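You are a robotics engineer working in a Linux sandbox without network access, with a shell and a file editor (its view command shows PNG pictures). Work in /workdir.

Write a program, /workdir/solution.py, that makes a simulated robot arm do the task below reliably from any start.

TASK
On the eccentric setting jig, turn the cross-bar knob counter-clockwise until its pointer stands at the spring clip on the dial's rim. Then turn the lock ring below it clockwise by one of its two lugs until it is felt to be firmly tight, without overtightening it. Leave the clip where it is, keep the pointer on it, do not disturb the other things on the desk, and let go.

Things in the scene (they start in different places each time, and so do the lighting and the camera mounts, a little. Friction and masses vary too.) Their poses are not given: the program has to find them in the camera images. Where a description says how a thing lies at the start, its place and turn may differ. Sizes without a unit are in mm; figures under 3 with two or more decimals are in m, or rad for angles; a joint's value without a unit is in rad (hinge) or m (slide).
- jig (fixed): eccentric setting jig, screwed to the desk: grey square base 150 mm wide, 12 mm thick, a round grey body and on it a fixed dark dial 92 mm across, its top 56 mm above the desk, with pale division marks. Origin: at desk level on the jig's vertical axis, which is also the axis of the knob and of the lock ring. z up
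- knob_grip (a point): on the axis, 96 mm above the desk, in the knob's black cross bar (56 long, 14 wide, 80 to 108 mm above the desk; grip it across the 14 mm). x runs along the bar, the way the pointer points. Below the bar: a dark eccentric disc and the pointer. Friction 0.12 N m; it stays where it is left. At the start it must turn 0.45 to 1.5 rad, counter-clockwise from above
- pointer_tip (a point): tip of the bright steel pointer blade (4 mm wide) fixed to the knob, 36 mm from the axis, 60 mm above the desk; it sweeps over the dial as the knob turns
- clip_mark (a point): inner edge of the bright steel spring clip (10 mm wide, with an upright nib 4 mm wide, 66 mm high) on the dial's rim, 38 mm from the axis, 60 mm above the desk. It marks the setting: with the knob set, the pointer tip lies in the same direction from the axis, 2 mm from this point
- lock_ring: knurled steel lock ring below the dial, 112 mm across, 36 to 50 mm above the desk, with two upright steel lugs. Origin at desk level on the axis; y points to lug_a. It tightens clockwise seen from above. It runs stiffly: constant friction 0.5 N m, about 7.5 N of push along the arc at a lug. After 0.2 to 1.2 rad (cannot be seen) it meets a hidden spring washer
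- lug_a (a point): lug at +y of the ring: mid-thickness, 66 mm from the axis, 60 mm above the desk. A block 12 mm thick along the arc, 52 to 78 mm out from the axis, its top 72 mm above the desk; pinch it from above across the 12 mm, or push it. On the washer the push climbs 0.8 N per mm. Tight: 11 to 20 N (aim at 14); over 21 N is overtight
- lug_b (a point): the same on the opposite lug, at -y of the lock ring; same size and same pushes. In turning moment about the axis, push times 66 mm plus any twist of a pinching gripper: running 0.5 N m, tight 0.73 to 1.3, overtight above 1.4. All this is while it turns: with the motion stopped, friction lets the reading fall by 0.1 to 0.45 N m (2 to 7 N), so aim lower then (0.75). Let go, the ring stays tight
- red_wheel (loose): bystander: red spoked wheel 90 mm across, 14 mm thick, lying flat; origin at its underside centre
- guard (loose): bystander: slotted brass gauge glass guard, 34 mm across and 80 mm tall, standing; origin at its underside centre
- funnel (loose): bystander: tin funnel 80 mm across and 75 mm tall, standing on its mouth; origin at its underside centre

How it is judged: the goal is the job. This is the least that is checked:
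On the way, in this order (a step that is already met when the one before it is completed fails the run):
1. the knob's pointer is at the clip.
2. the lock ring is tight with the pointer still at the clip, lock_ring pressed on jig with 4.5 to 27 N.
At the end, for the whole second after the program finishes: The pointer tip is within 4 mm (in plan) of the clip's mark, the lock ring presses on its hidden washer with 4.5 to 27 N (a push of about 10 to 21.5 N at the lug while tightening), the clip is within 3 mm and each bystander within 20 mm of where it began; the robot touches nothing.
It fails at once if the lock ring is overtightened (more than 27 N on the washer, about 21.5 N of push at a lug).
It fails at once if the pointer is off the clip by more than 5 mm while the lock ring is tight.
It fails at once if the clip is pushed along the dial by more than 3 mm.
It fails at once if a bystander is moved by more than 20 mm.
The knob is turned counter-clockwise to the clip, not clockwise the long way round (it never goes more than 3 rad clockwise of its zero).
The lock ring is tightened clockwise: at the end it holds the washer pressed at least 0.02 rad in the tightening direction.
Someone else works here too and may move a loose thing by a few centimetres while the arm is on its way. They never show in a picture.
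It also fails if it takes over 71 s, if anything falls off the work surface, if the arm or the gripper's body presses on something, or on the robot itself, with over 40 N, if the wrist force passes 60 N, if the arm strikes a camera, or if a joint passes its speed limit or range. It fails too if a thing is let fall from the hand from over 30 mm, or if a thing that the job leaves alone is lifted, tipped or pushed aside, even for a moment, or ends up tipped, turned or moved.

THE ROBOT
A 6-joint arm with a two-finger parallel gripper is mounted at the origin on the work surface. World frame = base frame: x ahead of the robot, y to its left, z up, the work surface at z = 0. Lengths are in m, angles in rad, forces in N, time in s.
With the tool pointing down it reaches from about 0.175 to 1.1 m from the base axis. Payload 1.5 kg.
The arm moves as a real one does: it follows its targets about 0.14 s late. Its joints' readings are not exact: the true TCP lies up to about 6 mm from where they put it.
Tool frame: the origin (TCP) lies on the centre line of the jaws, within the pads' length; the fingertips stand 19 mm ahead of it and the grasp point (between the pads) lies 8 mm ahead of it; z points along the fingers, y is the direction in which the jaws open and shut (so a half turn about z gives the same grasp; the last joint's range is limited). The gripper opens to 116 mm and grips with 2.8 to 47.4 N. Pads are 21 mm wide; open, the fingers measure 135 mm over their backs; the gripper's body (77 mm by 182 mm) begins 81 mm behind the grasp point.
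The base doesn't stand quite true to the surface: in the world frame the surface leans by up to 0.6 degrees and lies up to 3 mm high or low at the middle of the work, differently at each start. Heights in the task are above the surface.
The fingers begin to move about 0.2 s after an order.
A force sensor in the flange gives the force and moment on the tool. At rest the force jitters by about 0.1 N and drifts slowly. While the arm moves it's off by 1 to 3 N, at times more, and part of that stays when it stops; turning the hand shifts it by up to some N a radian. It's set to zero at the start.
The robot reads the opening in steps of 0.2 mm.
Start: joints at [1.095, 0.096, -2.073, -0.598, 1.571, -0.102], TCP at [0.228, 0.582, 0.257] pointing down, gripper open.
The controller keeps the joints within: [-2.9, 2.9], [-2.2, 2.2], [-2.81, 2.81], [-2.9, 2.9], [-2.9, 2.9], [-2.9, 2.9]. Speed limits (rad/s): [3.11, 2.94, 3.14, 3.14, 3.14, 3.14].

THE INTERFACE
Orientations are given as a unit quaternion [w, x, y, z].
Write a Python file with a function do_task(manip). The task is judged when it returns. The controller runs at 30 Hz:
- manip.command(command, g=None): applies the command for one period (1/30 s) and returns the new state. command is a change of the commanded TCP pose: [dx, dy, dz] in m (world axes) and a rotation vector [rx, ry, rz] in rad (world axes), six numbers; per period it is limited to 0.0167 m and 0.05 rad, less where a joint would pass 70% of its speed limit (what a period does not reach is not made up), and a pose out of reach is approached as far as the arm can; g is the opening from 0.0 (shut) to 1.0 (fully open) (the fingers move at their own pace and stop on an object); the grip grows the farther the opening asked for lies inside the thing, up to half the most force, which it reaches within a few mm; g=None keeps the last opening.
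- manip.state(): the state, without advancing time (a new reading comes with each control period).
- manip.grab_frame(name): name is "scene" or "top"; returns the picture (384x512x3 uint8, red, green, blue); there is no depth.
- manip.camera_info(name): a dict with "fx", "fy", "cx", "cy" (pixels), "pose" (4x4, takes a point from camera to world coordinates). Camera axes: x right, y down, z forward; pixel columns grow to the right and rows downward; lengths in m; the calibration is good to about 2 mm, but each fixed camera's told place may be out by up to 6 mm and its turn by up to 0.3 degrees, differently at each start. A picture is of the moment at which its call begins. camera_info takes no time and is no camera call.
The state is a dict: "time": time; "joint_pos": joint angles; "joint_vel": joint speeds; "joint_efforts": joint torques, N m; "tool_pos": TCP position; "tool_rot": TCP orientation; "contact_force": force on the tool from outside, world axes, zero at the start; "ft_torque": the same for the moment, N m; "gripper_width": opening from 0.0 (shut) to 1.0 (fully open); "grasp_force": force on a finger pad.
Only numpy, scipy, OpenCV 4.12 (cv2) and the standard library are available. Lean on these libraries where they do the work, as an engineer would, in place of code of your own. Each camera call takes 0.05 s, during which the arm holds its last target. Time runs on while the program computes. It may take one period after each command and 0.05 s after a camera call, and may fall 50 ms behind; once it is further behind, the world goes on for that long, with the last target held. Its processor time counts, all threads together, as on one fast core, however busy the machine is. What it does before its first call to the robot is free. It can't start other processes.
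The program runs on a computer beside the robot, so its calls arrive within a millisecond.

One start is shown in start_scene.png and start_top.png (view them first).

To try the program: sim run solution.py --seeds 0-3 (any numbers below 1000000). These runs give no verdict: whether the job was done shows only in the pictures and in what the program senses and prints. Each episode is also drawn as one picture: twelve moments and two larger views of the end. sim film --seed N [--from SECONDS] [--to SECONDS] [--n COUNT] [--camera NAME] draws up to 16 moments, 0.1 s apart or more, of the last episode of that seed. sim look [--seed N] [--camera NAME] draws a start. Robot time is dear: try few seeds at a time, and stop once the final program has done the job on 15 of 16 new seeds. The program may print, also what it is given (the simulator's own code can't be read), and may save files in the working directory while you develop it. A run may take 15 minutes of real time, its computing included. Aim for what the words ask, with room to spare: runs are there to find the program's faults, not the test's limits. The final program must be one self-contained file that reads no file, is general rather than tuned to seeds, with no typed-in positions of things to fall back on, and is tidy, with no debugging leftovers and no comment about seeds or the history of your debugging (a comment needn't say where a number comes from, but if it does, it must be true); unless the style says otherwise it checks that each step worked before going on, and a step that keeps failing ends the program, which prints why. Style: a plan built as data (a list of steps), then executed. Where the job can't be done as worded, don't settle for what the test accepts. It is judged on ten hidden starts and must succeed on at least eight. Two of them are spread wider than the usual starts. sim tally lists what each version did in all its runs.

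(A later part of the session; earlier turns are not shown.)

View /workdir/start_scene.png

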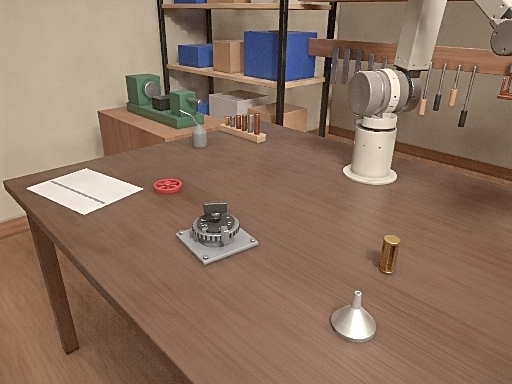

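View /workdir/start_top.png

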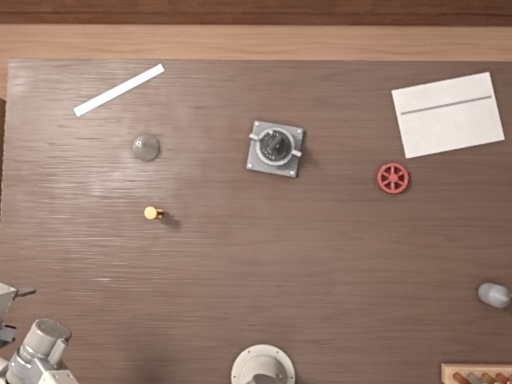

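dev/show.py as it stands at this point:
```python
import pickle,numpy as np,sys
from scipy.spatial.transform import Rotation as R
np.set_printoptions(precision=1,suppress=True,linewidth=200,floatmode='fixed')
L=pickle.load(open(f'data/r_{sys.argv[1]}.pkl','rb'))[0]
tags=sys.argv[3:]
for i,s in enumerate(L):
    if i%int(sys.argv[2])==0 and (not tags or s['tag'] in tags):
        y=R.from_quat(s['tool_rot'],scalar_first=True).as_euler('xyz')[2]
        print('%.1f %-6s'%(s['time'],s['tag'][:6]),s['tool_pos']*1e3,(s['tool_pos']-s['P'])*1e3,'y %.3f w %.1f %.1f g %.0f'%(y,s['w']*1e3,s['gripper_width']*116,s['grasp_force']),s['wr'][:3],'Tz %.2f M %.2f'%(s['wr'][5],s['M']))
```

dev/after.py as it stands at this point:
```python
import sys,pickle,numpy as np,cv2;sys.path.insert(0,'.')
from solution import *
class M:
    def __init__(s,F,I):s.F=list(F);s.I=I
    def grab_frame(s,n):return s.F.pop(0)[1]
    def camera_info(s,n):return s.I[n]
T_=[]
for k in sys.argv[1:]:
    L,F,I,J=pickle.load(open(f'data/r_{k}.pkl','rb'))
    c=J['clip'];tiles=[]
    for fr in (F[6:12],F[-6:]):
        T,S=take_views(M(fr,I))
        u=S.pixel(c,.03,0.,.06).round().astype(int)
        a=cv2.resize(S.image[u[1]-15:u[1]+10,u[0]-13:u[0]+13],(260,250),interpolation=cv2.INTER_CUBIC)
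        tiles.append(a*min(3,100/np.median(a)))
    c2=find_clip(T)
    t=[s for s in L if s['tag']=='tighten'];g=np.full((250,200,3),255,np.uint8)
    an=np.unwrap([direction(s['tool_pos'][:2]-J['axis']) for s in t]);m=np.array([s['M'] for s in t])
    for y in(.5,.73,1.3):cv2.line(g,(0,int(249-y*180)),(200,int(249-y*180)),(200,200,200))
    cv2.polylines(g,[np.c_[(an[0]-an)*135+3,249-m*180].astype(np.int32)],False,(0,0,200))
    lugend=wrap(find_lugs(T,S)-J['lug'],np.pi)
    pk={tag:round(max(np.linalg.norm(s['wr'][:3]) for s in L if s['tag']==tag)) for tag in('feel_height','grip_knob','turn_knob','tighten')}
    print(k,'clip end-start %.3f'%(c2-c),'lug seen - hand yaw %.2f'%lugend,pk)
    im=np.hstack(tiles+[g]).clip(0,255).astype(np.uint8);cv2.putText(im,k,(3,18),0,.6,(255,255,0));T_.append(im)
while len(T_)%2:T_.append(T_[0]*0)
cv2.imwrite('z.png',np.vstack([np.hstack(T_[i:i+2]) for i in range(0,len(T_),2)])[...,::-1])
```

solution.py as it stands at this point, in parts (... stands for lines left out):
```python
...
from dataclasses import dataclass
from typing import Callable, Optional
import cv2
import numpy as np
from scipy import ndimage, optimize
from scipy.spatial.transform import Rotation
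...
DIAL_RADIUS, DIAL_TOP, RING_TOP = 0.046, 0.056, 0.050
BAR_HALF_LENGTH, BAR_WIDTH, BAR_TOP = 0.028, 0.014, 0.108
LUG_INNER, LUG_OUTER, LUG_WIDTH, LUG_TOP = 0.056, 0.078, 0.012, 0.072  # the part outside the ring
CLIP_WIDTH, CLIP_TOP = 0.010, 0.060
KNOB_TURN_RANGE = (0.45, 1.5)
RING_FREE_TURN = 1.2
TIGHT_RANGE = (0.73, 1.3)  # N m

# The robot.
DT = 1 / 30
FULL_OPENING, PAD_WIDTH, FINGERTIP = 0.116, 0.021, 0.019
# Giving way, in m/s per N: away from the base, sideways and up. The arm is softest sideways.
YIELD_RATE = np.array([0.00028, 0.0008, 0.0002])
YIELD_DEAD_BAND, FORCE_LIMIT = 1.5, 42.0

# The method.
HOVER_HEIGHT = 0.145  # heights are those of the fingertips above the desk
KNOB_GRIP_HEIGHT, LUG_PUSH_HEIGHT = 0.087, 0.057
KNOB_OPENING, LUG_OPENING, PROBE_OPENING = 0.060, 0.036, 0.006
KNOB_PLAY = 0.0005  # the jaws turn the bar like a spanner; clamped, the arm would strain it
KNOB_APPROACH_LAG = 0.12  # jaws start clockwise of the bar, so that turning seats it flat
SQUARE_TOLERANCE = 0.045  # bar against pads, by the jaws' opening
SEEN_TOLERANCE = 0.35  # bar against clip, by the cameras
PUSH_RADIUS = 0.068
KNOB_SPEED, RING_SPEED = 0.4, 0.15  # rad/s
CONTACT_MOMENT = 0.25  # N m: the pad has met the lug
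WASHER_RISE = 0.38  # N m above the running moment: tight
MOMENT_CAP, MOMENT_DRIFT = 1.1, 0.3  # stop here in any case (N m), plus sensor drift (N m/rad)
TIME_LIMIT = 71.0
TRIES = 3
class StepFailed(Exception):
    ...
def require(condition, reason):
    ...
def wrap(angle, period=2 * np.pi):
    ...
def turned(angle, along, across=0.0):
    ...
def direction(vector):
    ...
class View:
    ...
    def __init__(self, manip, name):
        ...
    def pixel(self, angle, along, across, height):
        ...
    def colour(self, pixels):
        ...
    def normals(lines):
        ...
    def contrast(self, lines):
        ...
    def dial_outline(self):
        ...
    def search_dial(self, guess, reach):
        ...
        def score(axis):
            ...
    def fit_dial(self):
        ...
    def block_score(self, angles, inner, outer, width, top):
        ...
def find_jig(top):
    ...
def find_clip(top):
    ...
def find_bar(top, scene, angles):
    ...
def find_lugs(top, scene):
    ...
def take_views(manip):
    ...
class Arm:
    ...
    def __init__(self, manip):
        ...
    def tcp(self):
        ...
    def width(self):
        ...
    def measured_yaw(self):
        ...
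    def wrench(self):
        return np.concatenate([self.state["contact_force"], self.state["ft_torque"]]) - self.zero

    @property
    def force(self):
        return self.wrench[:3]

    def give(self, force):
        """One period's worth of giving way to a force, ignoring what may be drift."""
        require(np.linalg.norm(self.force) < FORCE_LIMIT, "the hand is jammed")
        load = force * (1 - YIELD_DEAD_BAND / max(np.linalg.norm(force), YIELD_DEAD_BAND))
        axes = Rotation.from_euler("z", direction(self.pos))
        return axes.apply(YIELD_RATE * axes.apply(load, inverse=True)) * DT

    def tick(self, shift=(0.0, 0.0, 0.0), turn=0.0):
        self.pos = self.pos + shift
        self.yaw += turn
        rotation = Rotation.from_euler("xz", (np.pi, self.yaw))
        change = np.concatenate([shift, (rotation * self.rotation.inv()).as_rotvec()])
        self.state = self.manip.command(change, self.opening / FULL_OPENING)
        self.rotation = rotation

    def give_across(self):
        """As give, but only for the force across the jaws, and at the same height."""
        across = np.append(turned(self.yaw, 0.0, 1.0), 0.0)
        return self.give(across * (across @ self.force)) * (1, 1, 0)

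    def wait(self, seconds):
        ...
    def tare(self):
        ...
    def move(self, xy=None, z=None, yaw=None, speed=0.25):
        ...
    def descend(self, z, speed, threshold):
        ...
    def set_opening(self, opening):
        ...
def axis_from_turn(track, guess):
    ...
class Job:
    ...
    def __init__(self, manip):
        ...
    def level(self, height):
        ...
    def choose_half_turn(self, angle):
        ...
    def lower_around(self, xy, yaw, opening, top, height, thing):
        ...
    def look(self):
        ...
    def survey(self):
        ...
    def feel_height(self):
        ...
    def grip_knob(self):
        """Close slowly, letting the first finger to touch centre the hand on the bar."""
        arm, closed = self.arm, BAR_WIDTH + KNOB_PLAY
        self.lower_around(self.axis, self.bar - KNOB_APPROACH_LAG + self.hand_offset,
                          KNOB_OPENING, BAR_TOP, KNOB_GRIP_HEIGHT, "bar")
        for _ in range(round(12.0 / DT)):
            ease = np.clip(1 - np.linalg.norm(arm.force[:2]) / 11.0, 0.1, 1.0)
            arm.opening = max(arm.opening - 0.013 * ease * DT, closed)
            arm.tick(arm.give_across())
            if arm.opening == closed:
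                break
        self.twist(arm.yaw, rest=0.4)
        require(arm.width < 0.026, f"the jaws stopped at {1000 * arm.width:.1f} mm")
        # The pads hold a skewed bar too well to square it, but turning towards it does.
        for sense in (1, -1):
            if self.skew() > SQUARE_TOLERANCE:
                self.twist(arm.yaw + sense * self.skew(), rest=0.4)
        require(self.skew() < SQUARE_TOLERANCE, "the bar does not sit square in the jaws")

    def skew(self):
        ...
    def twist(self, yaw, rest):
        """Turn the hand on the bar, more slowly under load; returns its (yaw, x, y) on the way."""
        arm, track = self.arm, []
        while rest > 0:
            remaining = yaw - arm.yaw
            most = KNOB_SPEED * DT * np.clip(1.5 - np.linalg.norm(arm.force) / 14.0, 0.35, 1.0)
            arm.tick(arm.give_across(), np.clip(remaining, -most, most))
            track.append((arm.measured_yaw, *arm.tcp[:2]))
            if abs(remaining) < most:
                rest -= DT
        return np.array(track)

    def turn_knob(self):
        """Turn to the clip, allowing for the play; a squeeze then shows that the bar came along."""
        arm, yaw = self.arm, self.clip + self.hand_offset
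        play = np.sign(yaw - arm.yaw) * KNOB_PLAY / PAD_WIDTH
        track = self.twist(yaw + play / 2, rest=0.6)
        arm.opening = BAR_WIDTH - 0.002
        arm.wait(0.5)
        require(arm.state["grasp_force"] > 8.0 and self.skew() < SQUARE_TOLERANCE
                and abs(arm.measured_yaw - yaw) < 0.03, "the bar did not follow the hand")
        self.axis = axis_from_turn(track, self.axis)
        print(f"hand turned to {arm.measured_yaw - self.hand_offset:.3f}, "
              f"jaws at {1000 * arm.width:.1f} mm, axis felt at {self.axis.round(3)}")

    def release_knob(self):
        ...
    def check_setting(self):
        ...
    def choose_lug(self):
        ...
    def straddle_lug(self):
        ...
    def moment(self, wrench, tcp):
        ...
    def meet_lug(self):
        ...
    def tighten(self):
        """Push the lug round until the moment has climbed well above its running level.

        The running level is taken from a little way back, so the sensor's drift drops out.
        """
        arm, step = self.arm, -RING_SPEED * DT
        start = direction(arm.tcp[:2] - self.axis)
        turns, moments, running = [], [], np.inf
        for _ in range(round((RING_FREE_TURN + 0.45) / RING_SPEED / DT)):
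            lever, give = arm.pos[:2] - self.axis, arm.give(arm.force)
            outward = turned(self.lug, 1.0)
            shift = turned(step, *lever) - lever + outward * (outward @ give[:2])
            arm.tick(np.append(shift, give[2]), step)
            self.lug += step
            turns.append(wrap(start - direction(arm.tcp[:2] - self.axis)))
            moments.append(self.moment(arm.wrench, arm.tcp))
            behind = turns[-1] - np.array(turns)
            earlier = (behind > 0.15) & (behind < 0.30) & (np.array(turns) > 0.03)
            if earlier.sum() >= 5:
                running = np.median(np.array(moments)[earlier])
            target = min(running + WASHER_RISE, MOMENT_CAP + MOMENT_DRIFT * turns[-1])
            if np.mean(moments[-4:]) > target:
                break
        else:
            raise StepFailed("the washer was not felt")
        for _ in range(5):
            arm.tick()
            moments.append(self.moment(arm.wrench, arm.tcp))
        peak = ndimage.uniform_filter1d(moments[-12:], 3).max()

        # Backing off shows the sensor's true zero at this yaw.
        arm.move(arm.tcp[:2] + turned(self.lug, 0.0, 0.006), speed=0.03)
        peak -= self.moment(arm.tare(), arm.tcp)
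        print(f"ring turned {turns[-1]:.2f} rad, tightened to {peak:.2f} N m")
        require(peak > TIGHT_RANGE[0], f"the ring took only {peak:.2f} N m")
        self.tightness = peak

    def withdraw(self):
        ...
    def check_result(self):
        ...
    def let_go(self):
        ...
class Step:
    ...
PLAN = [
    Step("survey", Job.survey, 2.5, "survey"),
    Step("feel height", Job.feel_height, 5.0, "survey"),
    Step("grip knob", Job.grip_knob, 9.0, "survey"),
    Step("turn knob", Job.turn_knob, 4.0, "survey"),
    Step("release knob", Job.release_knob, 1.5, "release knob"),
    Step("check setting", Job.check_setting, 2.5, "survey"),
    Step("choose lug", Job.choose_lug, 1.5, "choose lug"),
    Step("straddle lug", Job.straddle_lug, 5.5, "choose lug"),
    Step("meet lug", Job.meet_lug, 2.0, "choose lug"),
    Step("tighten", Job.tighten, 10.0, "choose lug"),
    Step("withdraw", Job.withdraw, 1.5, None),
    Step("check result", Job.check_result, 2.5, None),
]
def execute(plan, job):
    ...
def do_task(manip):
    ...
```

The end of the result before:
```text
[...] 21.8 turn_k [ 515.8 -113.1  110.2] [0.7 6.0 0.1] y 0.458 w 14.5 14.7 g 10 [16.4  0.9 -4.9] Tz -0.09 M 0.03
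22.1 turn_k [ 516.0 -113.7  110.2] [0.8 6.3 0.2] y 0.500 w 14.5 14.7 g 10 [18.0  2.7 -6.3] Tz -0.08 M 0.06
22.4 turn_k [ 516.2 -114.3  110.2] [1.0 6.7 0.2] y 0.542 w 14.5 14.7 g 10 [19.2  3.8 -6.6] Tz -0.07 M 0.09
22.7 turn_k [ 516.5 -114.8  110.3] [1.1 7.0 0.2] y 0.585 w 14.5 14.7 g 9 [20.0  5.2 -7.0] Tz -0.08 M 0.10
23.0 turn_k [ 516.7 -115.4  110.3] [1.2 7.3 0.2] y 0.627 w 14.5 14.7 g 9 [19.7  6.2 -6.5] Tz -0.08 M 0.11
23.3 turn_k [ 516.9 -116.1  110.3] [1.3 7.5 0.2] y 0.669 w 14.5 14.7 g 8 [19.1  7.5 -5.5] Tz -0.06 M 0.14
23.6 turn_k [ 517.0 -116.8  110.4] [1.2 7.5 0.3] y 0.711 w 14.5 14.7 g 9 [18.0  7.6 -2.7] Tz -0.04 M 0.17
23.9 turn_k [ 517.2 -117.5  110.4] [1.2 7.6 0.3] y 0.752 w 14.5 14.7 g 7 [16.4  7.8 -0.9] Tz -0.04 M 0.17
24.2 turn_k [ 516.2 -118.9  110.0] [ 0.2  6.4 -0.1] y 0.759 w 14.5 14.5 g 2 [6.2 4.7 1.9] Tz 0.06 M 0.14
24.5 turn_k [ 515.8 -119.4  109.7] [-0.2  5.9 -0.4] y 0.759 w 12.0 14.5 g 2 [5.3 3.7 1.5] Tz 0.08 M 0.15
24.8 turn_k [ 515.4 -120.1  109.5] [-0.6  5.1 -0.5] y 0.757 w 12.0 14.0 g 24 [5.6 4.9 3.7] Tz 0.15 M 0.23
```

```bash
cd /workdir; python3 - <<'E'
s=open('solution.py').read()
def rep(a,b):
    global s
    assert s.count(a)==1,a
    s=s.replace(a,b)
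a=s.index("    def give_across(self):");b=s.index("    def wait(")
s=s[:a]+s[b:]
a=s.index("    def give(self, force):");b=s.index("    def tick(")
s=s[:a]+'''    def give(self, upward=False):
        """One period's worth of giving way to the contact force, ignoring what may be drift."""
        require(np.linalg.norm(self.force) < FORCE_LIMIT, "the hand is jammed")
        force = self.force * (1, 1, upward)
        load = force * (1 - YIELD_DEAD_BAND / max(np.linalg.norm(force), YIELD_DEAD_BAND))
        axes = Rotation.from_euler("z", direction(self.pos))
        return axes.apply(YIELD_RATE * axes.apply(load, inverse=True)) * DT

'''+s[b:]
s=s.replace("give_across()","give()")
rep("arm.give(arm.force)","arm.give(upward=True)")
rep("Turn to the clip, allowing for the play; a squeeze then shows that the bar came along.","Turn to the clip; a squeeze then takes up the play and shows that the bar came along.")
rep("""        play = np.sign(yaw - arm.yaw) * KNOB_PLAY / PAD_WIDTH
        track = self.twist(yaw + play / 2, rest=0.6)
""","""        track = self.twist(yaw, rest=0.6)
""")
open('solution.py','w').write(s)
E
cat solution.py dev/tail.py > dev/logged.py; ks=""; for s in 112 107 110; do sim run dev/logged.py --seeds $s | grep -v drawn; k=$(ls -t data | head -1 | sed 's/r_//;s/.pkl//'); ks="$ks $k"; python3 dev/show.py $k 15 turn_knob let_go; done
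cat > dev/fault.py <<'E'

_survey=Job.survey
def bad_survey(j):
    first=j.axis is None
    _survey(j)
    if first: j.bar+=0.4; j.axis=j.axis+(0.006,-0.006)
PLAN=[Step(p.name,{'survey':bad_survey}.get(p.name,p.run),p.seconds,p.retry_from) for p in PLAN]
E
cat solution.py dev/fault.py dev/tail.py > dev/f1.py; sim run dev/f1.py --seeds 2;python3 dev/after.py $ks 929
```

View /workdir/z.png

```text
seed 112: ran (47.14 s, 0.64 s of it while the program computed)
  peaks (forces smoothed over 0.04 s; joint_speed as a share of its limit): {'wrist_N': 23.16, 'joint_speed': 0.19}
  printed:
    jig at [0.571 0.09 ], clip at 0.295, bar at -1.00
    hand turned to 0.296, jaws at 14.2 mm, axis felt at [0.574 0.085]
    bar seen -0.07 from the clip
    lug at 4.14
    ring turned 1.20 rad, tightened to 0.97 N m
    bar seen -0.07 from the clip
    knob set and ring tight
    key 754 desk 0.0015
1 run
15.5 turn_k [569.6  90.9 106.9] [-0.3  2.6 -0.6] y -1.072 w 14.5 14.5 g 0 [ 0.2 -0.4 -0.3] Tz 0.01 M 0.01
16.0 turn_k [569.1  90.5 106.6] [-0.2  2.7 -0.9] y -0.906 w 14.5 14.7 g 10 [-12.5  -2.4  19.3] Tz -0.22 M -0.21
16.5 turn_k [568.5  90.1 106.5] [ 0.4  2.6 -1.0] y -0.830 w 14.5 14.7 g 9 [-5.9 -1.6 12.4] Tz -0.16 M -0.16
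17.0 turn_k [568.0  89.6 106.5] [ 0.4  2.5 -1.0] y -0.732 w 14.5 14.7 g 9 [-5.9 -2.1 13.0] Tz -0.17 M -0.16
17.5 turn_k [567.4  89.0 106.5] [ 0.5  2.5 -1.0] y -0.630 w 14.5 14.7 g 9 [-5.4 -2.3 12.3] Tz -0.17 M -0.16
18.0 turn_k [566.9  88.3 106.5] [ 0.4  2.4 -1.0] y -0.522 w 14.5 14.7 g 9 [-4.5 -2.9 11.6] Tz -0.17 M -0.16
18.5 turn_k [566.5  87.6 106.5] [ 0.5  2.3 -1.0] y -0.411 w 14.5 14.7 g 9 [-4.6 -3.6 11.5] Tz -0.17 M -0.16
19.0 turn_k [566.2  86.7 106.5] [ 0.5  2.2 -1.0] y -0.290 w 14.5 14.7 g 9 [-4.8 -3.1 11.2] Tz -0.17 M -0.17
19.5 turn_k [565.9  85.8 106.5] [ 0.5  2.1 -1.0] y -0.165 w 14.5 14.7 g 9 [-3.7 -3.4 10.4] Tz -0.17 M -0.17
20.0 turn_k [565.7  84.7 106.5] [ 0.5  2.0 -1.0] y -0.026 w 14.5 14.7 g 9 [-2.8 -3.9  9.8] Tz -0.18 M -0.17
20.5 turn_k [565.7  83.5 106.5] [ 0.6  1.9 -1.0] y 0.124 w 14.5 14.7 g 9 [-2.0 -4.9  8.1] Tz -0.19 M -0.18
21.0 turn_k [565.9  82.3 106.6] [ 0.8  1.9 -1.0] y 0.283 w 14.5 14.7 g 9 [ 0.1 -4.1  6.3] Tz -0.17 M -0.15
21.5 turn_k [565.9  82.1 106.5] [ 0.7  1.9 -1.0] y 0.297 w 12.0 14.7 g 8 [ 0.5 -1.4  5.7] Tz -0.16 M -0.15
seed 107: ran (43.23 s, 0.69 s of it while the program computed)
  peaks (forces smoothed over 0.04 s; joint_speed as a share of its limit): {'wrist_N': 15.88, 'joint_speed': 0.23}
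  printed:
    jig at [ 0.484 -0.023], clip at 0.780, bar at -0.57
    hand turned to 0.781, jaws at 14.0 mm, axis felt at [ 0.486 -0.017]
    bar seen -0.04 from the clip
    lug at 4.57
    ring turned 0.74 rad, tightened to 1.03 N m
    bar seen -0.04 from the clip
    knob set and ring tight
    key 264 desk 0.0036
1 run
16.5 turn_k [486.5 -17.8 109.5] [-0.8  0.4 -0.0] y -0.634 w 14.5 14.5 g 0 [ 0.2 -0.2 -0.0] Tz 0.01 M 0.01
17.0 turn_k [486.6 -17.7 109.6] [-0.6  0.5  0.0] y -0.455 w 14.5 14.5 g 4 [-0.3 -0.4  0.1] Tz -0.15 M -0.15
17.5 turn_k [486.6 -17.7 109.6] [-0.6  0.4  0.0] y -0.255 w 14.5 14.5 g 5 [ 2.1  1.6 -1.6] Tz -0.14 M -0.15
18.0 turn_k [486.7 -17.4 109.6] [-0.9  0.3  0.1] y -0.055 w 14.5 14.5 g 5 [ 3.6 -0.4 -1.7] Tz -0.14 M -0.16
18.5 turn_k [486.7 -17.3 109.6] [-0.9  0.4  0.1] y 0.145 w 14.5 14.5 g 5 [ 1.6  1.5 -2.9] Tz -0.14 M -0.14
19.0 turn_k [486.7 -17.2 109.6] [-0.9  0.3  0.0] y 0.345 w 14.5 14.5 g 5 [ 0.3  2.0 -1.2] Tz -0.11 M -0.11
19.5 turn_k [486.7 -17.0 109.6] [-1.0  0.4  0.0] y 0.545 w 14.5 14.5 g 5 [-0.2  0.6  0.9] Tz -0.11 M -0.11
20.0 turn_k [486.6 -16.9 109.6] [-1.0  0.3 -0.0] y 0.744 w 14.5 14.7 g 6 [-1.9  2.2  4.4] Tz -0.10 M -0.09
20.5 turn_k [486.6 -16.8 109.5] [-0.8  0.5 -0.0] y 0.780 w 14.5 14.7 g 5 [-2.6 -1.4  4.6] Tz -0.08 M -0.07
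21.0 turn_k [486.6 -16.8 109.5] [-0.8  0.5 -0.0] y 0.781 w 12.0 14.0 g 24 [-3.7 -1.2  5.2] Tz 0.03 M 0.05
seed 110: ran (44.95 s, 0.62 s of it while the program computed)
  peaks (forces smoothed over 0.04 s; joint_speed as a share of its limit): {'wrist_N': 25.42, 'joint_speed': 0.24}
  printed:
    jig at [ 0.515 -0.106], clip at 0.740, bar at -0.58
    hand turned to 0.742, jaws at 14.0 mm, axis felt at [ 0.528 -0.107]
    bar seen +0.08 from the clip
    lug at 4.63
    ring turned 0.69 rad, tightened to 0.99 N m
    bar seen +0.08 from the clip
    knob set and ring tight
    key 306 desk 0.0041
1 run
17.0 turn_k [ 517.0 -101.1  109.9] [-1.9  1.3 -0.2] y -0.516 w 14.5 14.5 g 0 [ 0.4 -0.2 -0.3] Tz 0.01 M 0.01
17.5 turn_k [ 516.3 -102.4  109.4] [-2.1  1.0 -0.7] y -0.331 w 14.5 14.7 g 9 [-8.5 -6.9  7.8] Tz -0.21 M -0.18
18.0 turn_k [ 515.9 -103.7  109.3] [-0.6  3.3 -0.8] y -0.233 w 14.5 14.7 g 8 [-11.4  -5.0   9.5] Tz -0.18 M -0.16
18.5 turn_k [ 515.8 -104.7  109.3] [ 0.9  3.5 -0.8] y -0.160 w 14.5 14.7 g 8 [-12.1  -0.9  10.6] Tz -0.11 M -0.09
19.0 turn_k [ 515.5 -105.8  109.3] [ 2.0  3.1 -0.8] y -0.077 w 14.5 14.7 g 8 [-7.7 -2.2 10.3] Tz -0.11 M -0.11
19.5 turn_k [ 515.3 -107.6  109.4] [ 2.4  2.6 -0.7] y 0.065 w 14.5 14.7 g 10 [ 1.5 -7.0  2.0] Tz -0.14 M -0.14
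20.0 turn_k [ 515.2 -109.3  109.5] [ 1.2  3.4 -0.6] y 0.198 w 14.5 14.9 g 13 [16.5 -8.4 -8.0] Tz -0.16 M -0.11
20.5 turn_k [ 515.3 -110.3  109.6] [-1.0  4.4 -0.5] y 0.269 w 14.5 14.9 g 14 [ 19.5  -7.5 -17.9] Tz -0.16 M -0.07
21.0 turn_k [ 515.9 -111.8  109.5] [-1.4  4.1 -0.6] y 0.376 w 14.5 14.7 g 11 [ 4.8 -1.9 -3.1] Tz -0.05 M -0.02
21.5 turn_k [ 516.6 -113.7  109.5] [-1.3  3.6 -0.6] y 0.533 w 14.5 14.9 g 13 [ 8.4 -6.0 -7.5] Tz -0.10 M -0.04
22.0 turn_k [ 517.5 -115.1  109.5] [-1.3  3.6 -0.5] y 0.656 w 14.5 14.9 g 13 [ 8.8 -5.0 -7.6] Tz -0.08 M -0.01
22.5 turn_k [ 518.3 -116.2  109.5] [-1.4  3.6 -0.6] y 0.742 w 14.5 14.7 g 10 [ 5.7 -1.5 -3.0] Tz -0.01 M 0.05
23.0 turn_k [ 518.5 -117.1  109.4] [-1.5  2.0 -0.6] y 0.742 w 12.0 14.5 g 3 [ 2.5  4.4 -1.9] Tz 0.07 M 0.11
seed 2: ran (42.4 s, 0.63 s of it while the program computed)
  peaks (forces smoothed over 0.04 s; joint_speed as a share of its limit): {'wrist_N': 30.23, 'joint_speed': 0.22}
  printed:
    jig at [0.476 0.052], clip at 0.690, bar at -0.57
    hand turned to 0.686, jaws at 14.4 mm, axis felt at [0.473 0.05 ]
    bar seen -0.07 from the clip
    lug at 4.46
    ring turned 0.60 rad, tightened to 0.93 N m
    bar seen -0.07 from the clip
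    knob set and ring tight
    key 929 desk 0.0032
seed 2 drawn, picture: /workdir/pics/film_51_2.png
1 run
754 clip end-start 0.020 lug seen - hand yaw 0.05 {'feel_height': 12, 'grip_knob': 12, 'turn_knob': 23, 'tighten': 16}
264 clip end-start 0.020 lug seen - hand yaw 0.09 {'feel_height': 16, 'grip_knob': 16, 'turn_knob': 6, 'tighten': 14}
306 clip end-start 0.000 lug seen - hand yaw 0.08 {'feel_height': 15, 'grip_knob': 11, 'turn_knob': 29, 'tighten': 14}
929 clip end-start 0.010 lug seen - hand yaw 0.08 {'feel_height': 21, 'grip_knob': 15, 'turn_knob': 30, 'tighten': 14}
```

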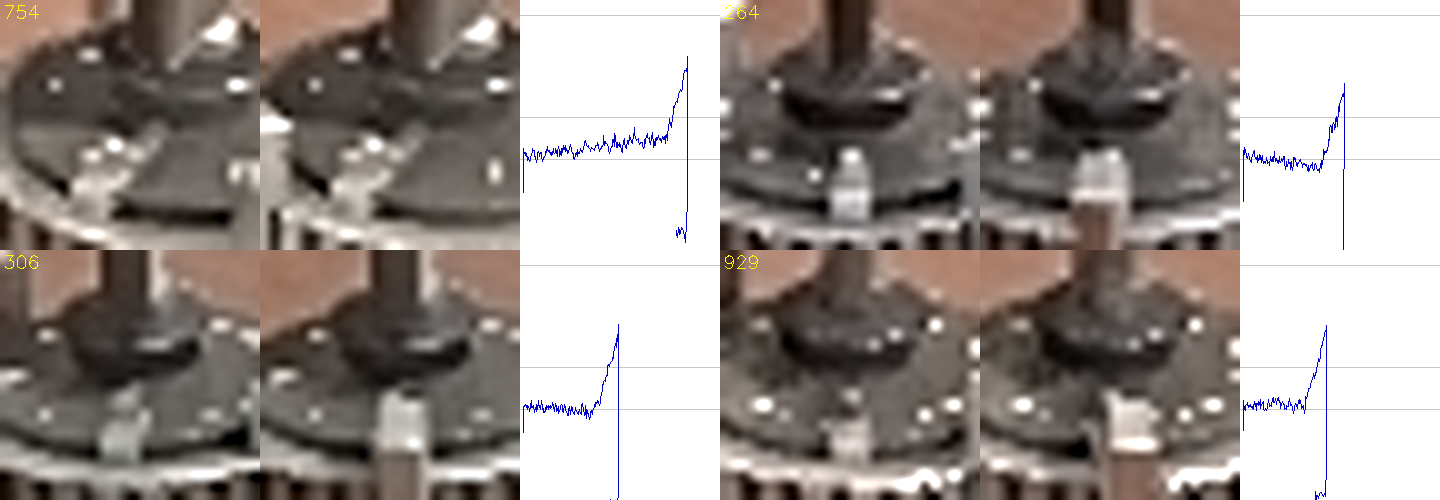

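```bash
cd /workdir; python3 - <<'E'
s=open('solution.py').read()
def rep(a,b):
    global s
    assert s.count(a)==1,a
    s=s.replace(a,b)
rep("Turn to the clip; a squeeze then takes up the play and shows that the bar came along.","Turn to the clip, allowing for the play; a squeeze then shows that the bar came along.")
rep("""        track = self.twist(yaw, rest=0.6)
""","""        yaw += np.sign(yaw - arm.yaw) * KNOB_PLAY / PAD_WIDTH / 2
        track = self.twist(yaw, rest=0.6)
""")
rep("YIELD_DEAD_BAND, FORCE_LIMIT = 1.5, 42.0\n","YIELD_DEAD_BAND, FORCE_LIMIT = 1.5, 42.0  # N\n")
open('solution.py','w').write(s)
E
sed -n 1,48p solution.py; sim run solution.py --seeds 200-207 | grep -v drawn
```

```text
"""Set the jig's knob to the spring clip, then tighten the lock ring by feel.

The cameras give the jig's place and the directions of the clip, the cross bar and the lugs.
Touching and turning the knob then gives the jig's height and axis as the arm reads them.
Lengths are in m; angles are in rad, counter-clockwise from the world's x axis.
"""
from dataclasses import dataclass
from typing import Callable, Optional

import cv2
import numpy as np
from scipy import ndimage, optimize
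from scipy.spatial.transform import Rotation

# The jig.
DIAL_RADIUS, DIAL_TOP, RING_TOP = 0.046, 0.056, 0.050
BAR_HALF_LENGTH, BAR_WIDTH, BAR_TOP = 0.028, 0.014, 0.108
LUG_INNER, LUG_OUTER, LUG_WIDTH, LUG_TOP = 0.056, 0.078, 0.012, 0.072  # the part outside the ring
CLIP_WIDTH, CLIP_TOP = 0.010, 0.060
KNOB_TURN_RANGE = (0.45, 1.5)
RING_FREE_TURN = 1.2
TIGHT_RANGE = (0.73, 1.3)  # N m

# The robot.
DT = 1 / 30
FULL_OPENING, PAD_WIDTH, FINGERTIP = 0.116, 0.021, 0.019
# Giving way, in m/s per N: away from the base, sideways and up. The arm is softest sideways.
YIELD_RATE = np.array([0.00028, 0.0008, 0.0002])
YIELD_DEAD_BAND, FORCE_LIMIT = 1.5, 42.0  # N

# The method.
HOVER_HEIGHT = 0.145  # heights are those of the fingertips above the desk
KNOB_GRIP_HEIGHT, LUG_PUSH_HEIGHT = 0.087, 0.057
KNOB_OPENING, LUG_OPENING, PROBE_OPENING = 0.060, 0.036, 0.006
KNOB_PLAY = 0.0005  # the jaws turn the bar like a spanner; clamped, the arm would strain it
KNOB_APPROACH_LAG = 0.12  # jaws start clockwise of the bar, so that turning seats it flat
SQUARE_TOLERANCE = 0.045  # bar against pads, by the jaws' opening
SEEN_TOLERANCE = 0.35  # bar against clip, by the cameras
PUSH_RADIUS = 0.068
KNOB_SPEED, RING_SPEED = 0.4, 0.15  # rad/s
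CONTACT_MOMENT = 0.25  # N m: the pad has met the lug
WASHER_RISE = 0.38  # N m above the running moment: tight
MOMENT_CAP, MOMENT_DRIFT = 1.1, 0.3  # stop here in any case (N m), plus sensor drift (N m/rad)
TIME_LIMIT = 71.0
TRIES = 3


class StepFailed(Exception):
seed 200: ran (44.43 s, 0.59 s of it while the program computed)
  peaks (forces smoothed over 0.04 s; joint_speed as a share of its limit): {'wrist_N': 20.83, 'joint_speed': 0.2}
  printed:
    jig at [0.556 0.071], clip at 0.670, bar at -0.65
    hand turned to 0.688, jaws at 14.2 mm, axis felt at [0.563 0.074]
    bar seen -0.01 from the clip
    lug at 4.66
    ring turned 0.73 rad, tightened to 1.02 N m
    bar seen -0.01 from the clip
    knob set and ring tight
seed 201: ran (44.66 s, 0.59 s of it while the program computed)
  peaks (forces smoothed over 0.04 s; joint_speed as a share of its limit): {'wrist_N': 25.3, 'joint_speed': 0.24}
  printed:
    jig at [ 0.485 -0.054], clip at 0.920, bar at -0.16
    hand turned to 0.932, jaws at 14.2 mm, axis felt at [ 0.488 -0.059]
    bar seen -0.07 from the clip
    lug at 4.58
    ring turned 0.90 rad, tightened to 0.94 N m
    bar seen -0.04 from the clip
    knob set and ring tight
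seed 202: ran (44.87 s, 0.63 s of it while the program computed)
  peaks (forces smoothed over 0.04 s; joint_speed as a share of its limit): {'wrist_N': 14.62, 'joint_speed': 0.18}
  printed:
    jig at [0.654 0.094], clip at 0.955, bar at -0.46
    hand turned to 0.969, jaws at 14.2 mm, axis felt at [0.656 0.094]
    bar seen -0.04 from the clip
    lug at 4.70
    ring turned 1.13 rad, tightened to 0.97 N m
    bar seen -0.04 from the clip
    knob set and ring tight
seed 203: ran (41.93 s, 0.73 s of it while the program computed)
  peaks (forces smoothed over 0.04 s; joint_speed as a share of its limit): {'wrist_N': 25.38, 'joint_speed': 0.19}
  printed:
    jig at [0.653 0.079], clip at 0.795, bar at -0.32
    hand turned to 0.808, jaws at 14.2 mm, axis felt at [0.657 0.071]
    bar seen +0.02 from the clip
    lug at 4.56
    ring turned 0.69 rad, tightened to 1.01 N m
    bar seen -0.01 from the clip
    knob set and ring tight
seed 204: ran (39.09 s, 0.69 s of it while the program computed)
  peaks (forces smoothed over 0.04 s; joint_speed as a share of its limit): {'wrist_N': 13.75, 'joint_speed': 0.19}
  printed:
    jig at [0.518 0.173], clip at 0.790, bar at -0.11
    hand turned to 0.803, jaws at 14.0 mm, axis felt at [0.518 0.176]
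    bar seen +0.02 from the clip
    lug at 4.56
    ring turned 0.59 rad, tightened to 1.00 N m
    bar seen -0.04 from the clip
    knob set and ring tight
seed 205: ran (43.83 s, 0.7 s of it while the program computed)
  peaks (forces smoothed over 0.04 s; joint_speed as a share of its limit): {'wrist_N': 22.39, 'joint_speed': 0.24}
  printed:
    jig at [ 0.552 -0.163], clip at 0.580, bar at -0.59
    hand turned to 0.592, jaws at 14.2 mm, axis felt at [ 0.553 -0.168]
    bar seen +0.02 from the clip
    lug at 4.18
    ring turned 0.85 rad, tightened to 0.97 N m
    bar seen +0.02 from the clip
    knob set and ring tight
seed 206: ran (45.37 s, 0.87 s of it while the program computed)
  peaks (forces smoothed over 0.04 s; joint_speed as a share of its limit): {'wrist_N': 25.0, 'joint_speed': 0.19}
  printed:
    jig at [0.632 0.068], clip at 0.745, bar at -0.49
    hand turned to 0.758, jaws at 14.2 mm, axis felt at [0.636 0.066]
    bar seen +0.02 from the clip
    lug at 4.34
    ring turned 1.13 rad, tightened to 0.96 N m
    bar seen +0.02 from the clip
    knob set and ring tight
seed 207: ran (44.36 s, 0.89 s of it while the program computed)
  peaks (forces smoothed over 0.04 s; joint_speed as a share of its limit): {'wrist_N': 19.64, 'joint_speed': 0.23}
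  printed:
    jig at [ 0.566 -0.091], clip at 1.110, bar at -0.12
    hand turned to 1.123, jaws at 14.0 mm, axis felt at [ 0.573 -0.092]
    bar seen +0.02 from the clip
    lug at 4.74
    ring turned 0.91 rad, tightened to 0.92 N m
    bar seen +0.02 from the clip
    knob set and ring tight
8 run
```

```bash
cd /workdir; sim run solution.py --seeds 208-215 | grep -v drawn; sim tally | tail -8
python3 - <<'E'
import subprocess,cv2,numpy as np,glob,os,re
ims=[]
for s in range(200,216):
    f=max(glob.glob(f'pics/film_*_{s}.png'),key=os.path.getmtime);im=cv2.imread(f)[675:]
    im=np.hstack([im[40:340,100:560],im[150:450,720:1120]]);cv2.putText(im,str(s),(5,20),0,.7,(0,255,255));ims.append(cv2.resize(im,None,fx=.77,fy=.77,interpolation=cv2.INTER_AREA))
ims+=[ims[0]*0]*2
cv2.imwrite('z2.png',np.vstack([np.hstack(ims[i:i+3]) for i in range(0,18,3)]))
E
```

View /workdir/z2.png

```text
seed 208: ran (45.33 s, 0.89 s of it while the program computed)
  peaks (forces smoothed over 0.04 s; joint_speed as a share of its limit): {'wrist_N': 18.43, 'joint_speed': 0.21}
  printed:
    jig at [0.512 0.062], clip at 0.445, bar at -0.70
    hand turned to 0.461, jaws at 14.0 mm, axis felt at [0.516 0.062]
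    bar seen +0.02 from the clip
    lug at 4.41
    ring turned 1.13 rad, tightened to 0.95 N m
    bar seen +0.02 from the clip
    knob set and ring tight
seed 209: ran (44.61 s, 0.54 s of it while the program computed)
  peaks (forces smoothed over 0.04 s; joint_speed as a share of its limit): {'wrist_N': 18.52, 'joint_speed': 0.19}
  printed:
    jig at [0.652 0.064], clip at 0.155, bar at -0.75
    hand turned to 0.163, jaws at 14.4 mm, axis felt at [0.656 0.071]
    bar seen -0.13 from the clip
    lug at 4.06
    ring turned 1.11 rad, tightened to 0.97 N m
    bar seen -0.13 from the clip
    knob set and ring tight
seed 210: ran (46.13 s, 0.82 s of it while the program computed)
  peaks (forces smoothed over 0.04 s; joint_speed as a share of its limit): {'wrist_N': 22.02, 'joint_speed': 0.23}
  printed:
    jig at [ 0.494 -0.016], clip at 0.600, bar at -0.30
    hand turned to 0.616, jaws at 14.0 mm, axis felt at [ 0.497 -0.007]
    bar seen +0.02 from the clip
    lug at 4.46
    ring turned 1.22 rad, tightened to 0.94 N m
    bar seen +0.02 from the clip
    knob set and ring tight
seed 211: ran (41.08 s, 0.74 s of it while the program computed)
  peaks (forces smoothed over 0.04 s; joint_speed as a share of its limit): {'wrist_N': 16.51, 'joint_speed': 0.2}
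  printed:
    jig at [0.616 0.065], clip at 1.430, bar at 0.14
    hand turned to 1.446, jaws at 14.0 mm, axis felt at [0.625 0.068]
    bar seen -0.04 from the clip
    lug at 5.22
    ring turned 0.57 rad, tightened to 0.93 N m
    bar seen -0.07 from the clip
    knob set and ring tight
seed 212: ran (44.66 s, 0.79 s of it while the program computed)
  peaks (forces smoothed over 0.04 s; joint_speed as a share of its limit): {'wrist_N': 14.02, 'joint_speed': 0.24}
  printed:
    jig at [ 0.505 -0.068], clip at 0.990, bar at -0.48
    hand turned to 1.008, jaws at 14.0 mm, axis felt at [ 0.506 -0.067]
    bar seen -0.04 from the clip
    lug at 4.70
    ring turned 1.12 rad, tightened to 0.94 N m
    bar seen +0.02 from the clip
    knob set and ring tight
seed 213: ran (42.66 s, 0.76 s of it while the program computed)
  peaks (forces smoothed over 0.04 s; joint_speed as a share of its limit): {'wrist_N': 24.7, 'joint_speed': 0.19}
  printed:
    jig at [0.519 0.16 ], clip at 0.615, bar at -0.32
    hand turned to 0.630, jaws at 14.4 mm, axis felt at [0.528 0.156]
    bar seen -0.01 from the clip
    lug at 4.58
    ring turned 0.99 rad, tightened to 1.02 N m
    bar seen -0.01 from the clip
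    knob set and ring tight
seed 214: ran (39.89 s, 0.82 s of it while the program computed)
  peaks (forces smoothed over 0.04 s; joint_speed as a share of its limit): {'wrist_N': 14.82, 'joint_speed': 0.2}
  printed:
    jig at [0.602 0.076], clip at 1.545, bar at 0.46
    hand turned to 1.560, jaws at 14.2 mm, axis felt at [0.608 0.078]
    bar seen -0.10 from the clip
    lug at 5.30
    ring turned 0.61 rad, tightened to 0.99 N m
    bar seen -0.10 from the clip
    knob set and ring tight
seed 215: ran (43.38 s, 0.85 s of it while the program computed)
  peaks (forces smoothed over 0.04 s; joint_speed as a share of its limit): {'wrist_N': 17.22, 'joint_speed': 0.42}
  printed:
    jig at [ 0.531 -0.165], clip at 1.015, bar at 0.36
    hand turned to 1.027, jaws at 14.0 mm, axis felt at [ 0.536 -0.169]
    bar seen -0.01 from the clip
    lug at 5.07
    ring turned 0.73 rad, tightened to 1.00 N m
    bar seen -0.01 from the clip
    knob set and ring tight
8 run
version 7, dev/f2.py: 1 runs, on seeds 0; peak wrist force 21 N, highest fall 0 mm, largest shift of a thing to be left alone 0 mm
version 8, solution.py: 16 runs, on seeds 100-115; peak wrist force 34 N, highest fall 0 mm, largest shift of a thing to be left alone 0 mm
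version 9, dev/logged.py: 1 runs, on seeds 107; peak wrist force 34 N, highest fall 0 mm, largest shift of a thing to be left alone 0 mm
version 10, dev/logged.py: 3 runs, on seeds 107,110,112; peak wrist force 40 N, highest fall 0 mm, largest shift of a thing to be left alone 0 mm
version 11, dev/logged.py: 3 runs, on seeds 107,110,112; peak wrist force 24 N, highest fall 0 mm, largest shift of a thing to be left alone 0 mm
version 12, dev/logged.py: 3 runs, on seeds 107,110,112; peak wrist force 25 N, highest fall 0 mm, largest shift of a thing to be left alone 0 mm
version 13, dev/f1.py: 1 runs, on seeds 2; peak wrist force 30 N, highest fall 0 mm, largest shift of a thing to be left alone 0 mm
version 14, solution.py as it stands: 16 runs, on seeds 200-215; peak wrist force 25 N, highest fall 0 mm, largest shift of a thing to be left alone 0 mm
```

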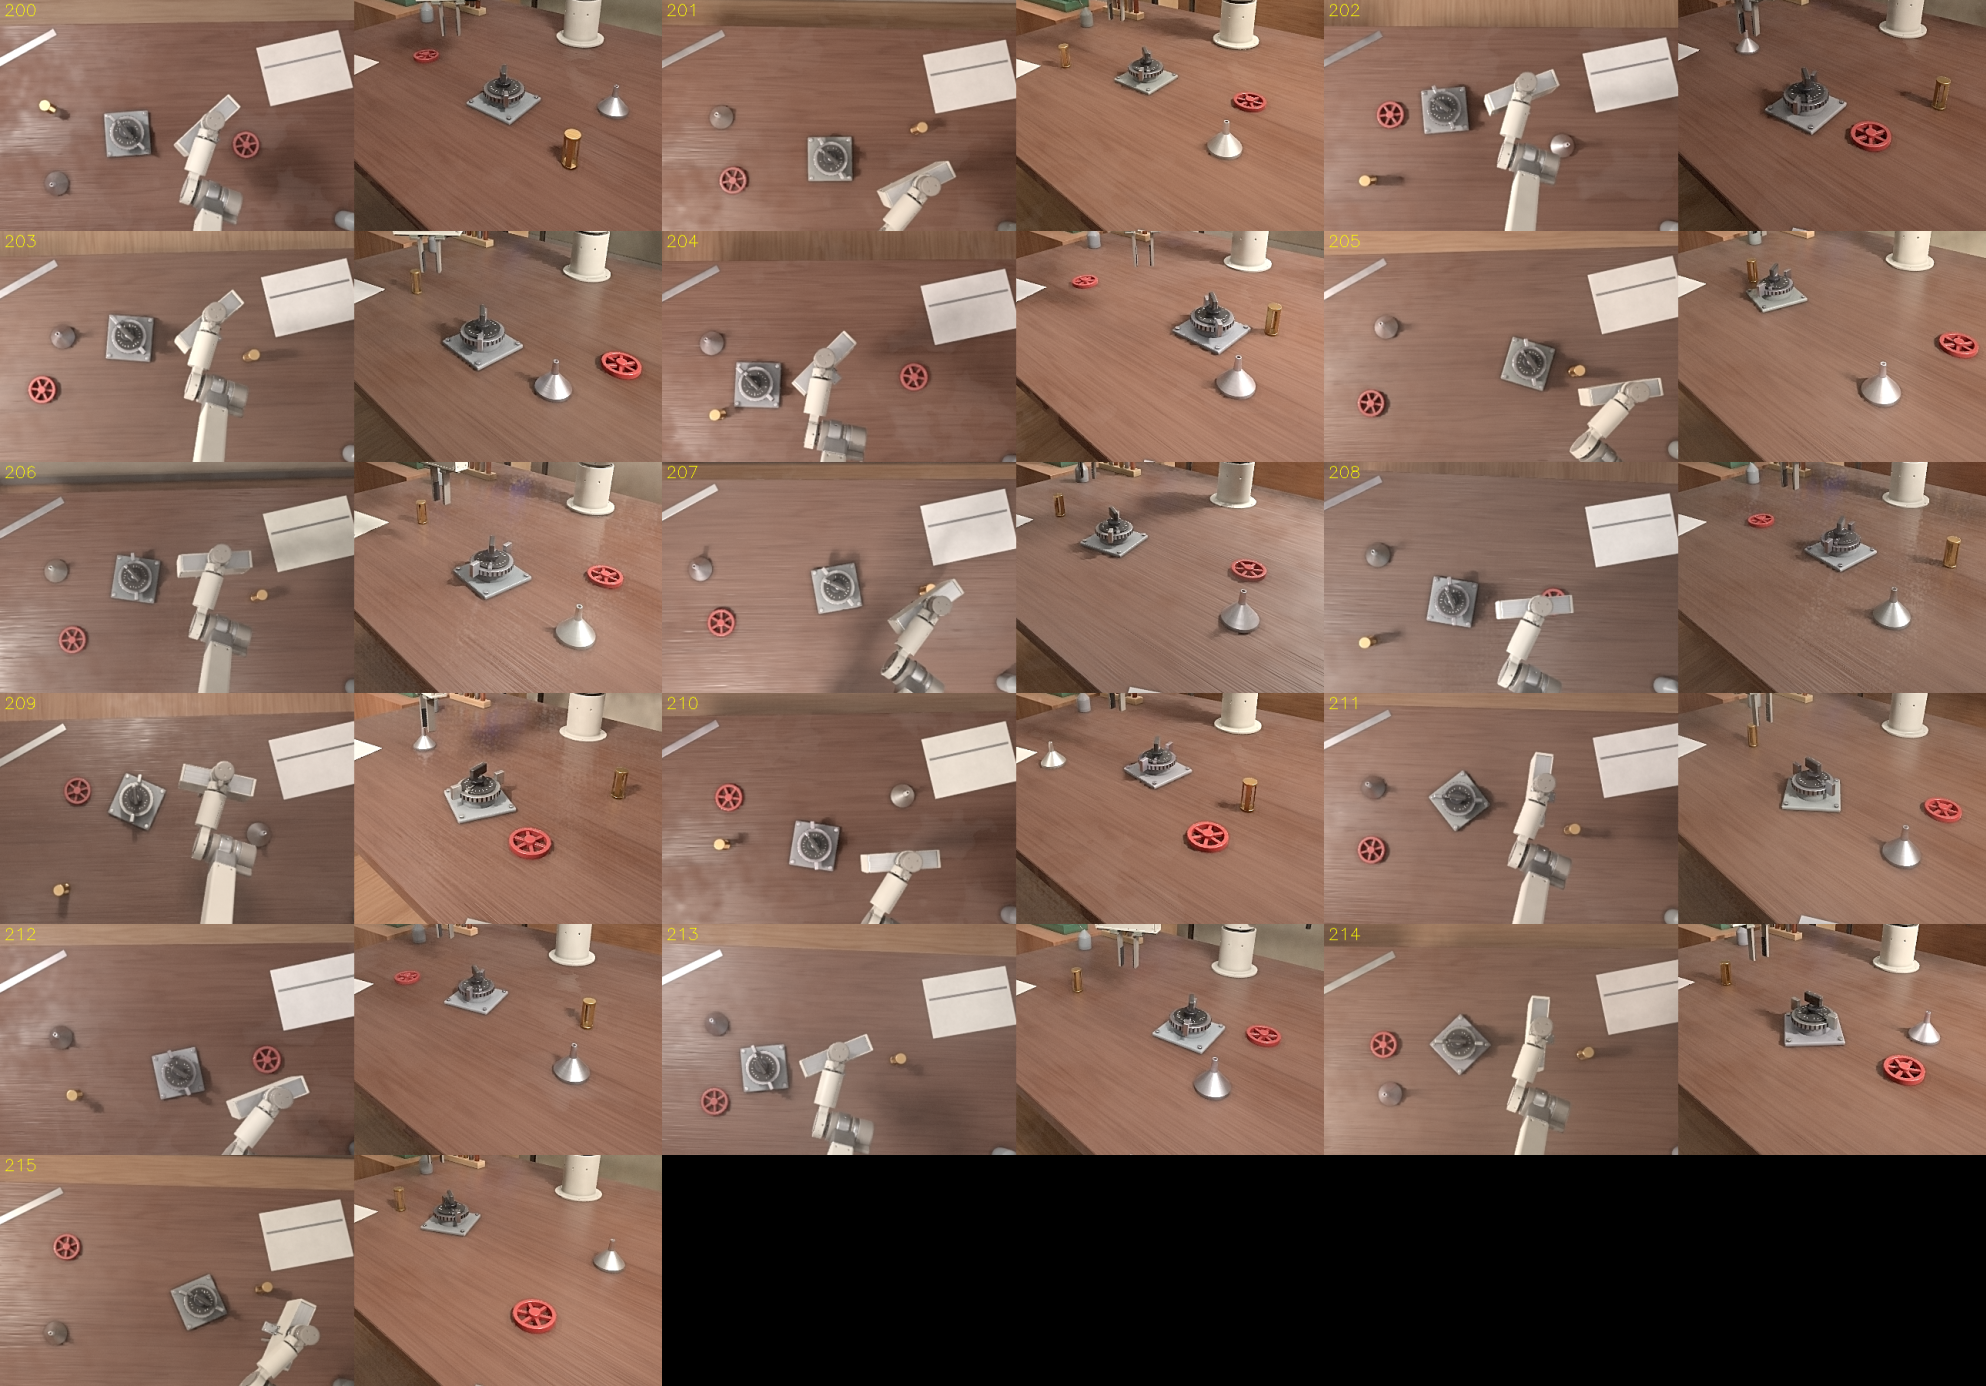

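```bash
cd /workdir; python3 - <<'E'
import subprocess,cv2,numpy as np
rows=[]
for s,(sx,sy),(tx,ty) in((209,(283,252),(276,180)),(214,(295,265),(276,196))):
    r=[]
    for cam,(x,y) in(('scene',(sx,sy)),('top',(tx,ty))):
        o=subprocess.run(f'sim film --seed {s} --from 24 --to 24.5 --n 4 --camera {cam}',shell=True,capture_output=True,text=True).stdout
        im=cv2.imread(o.split()[-1]);r.append(cv2.resize(im[y-40:y+40,x-45:x+45],None,fx=7,fy=7,interpolation=cv2.INTER_CUBIC))
    rows.append(np.hstack(r))
cv2.imwrite('z.png',np.vstack(rows))
E
grep -n -i "seed\|debug\|open(" solution.py; awk 'length>105' solution.py
```

View /workdir/z.png

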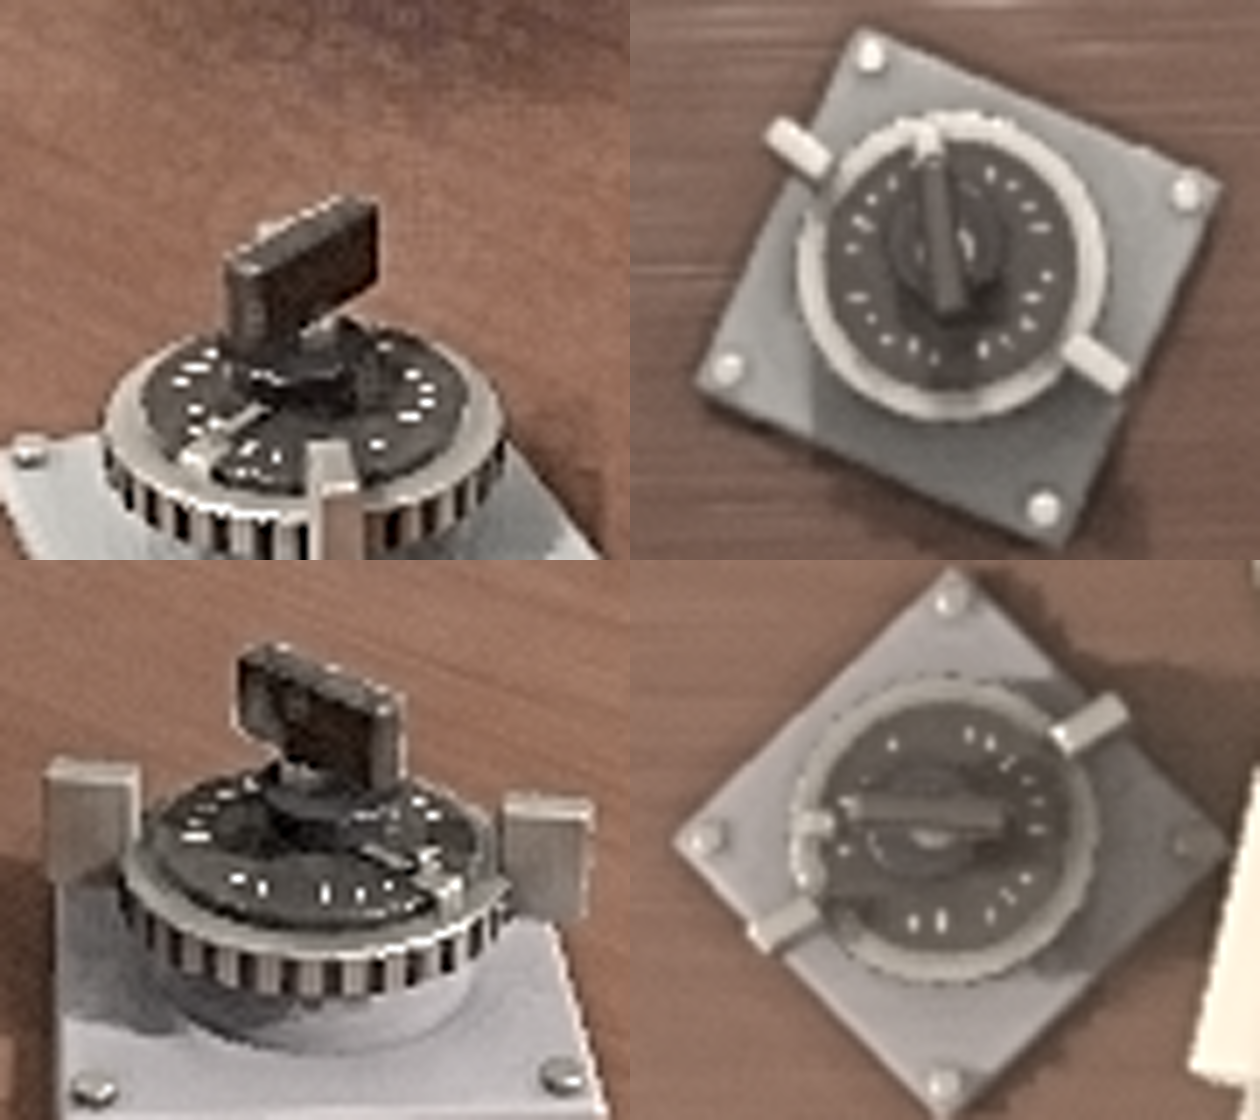

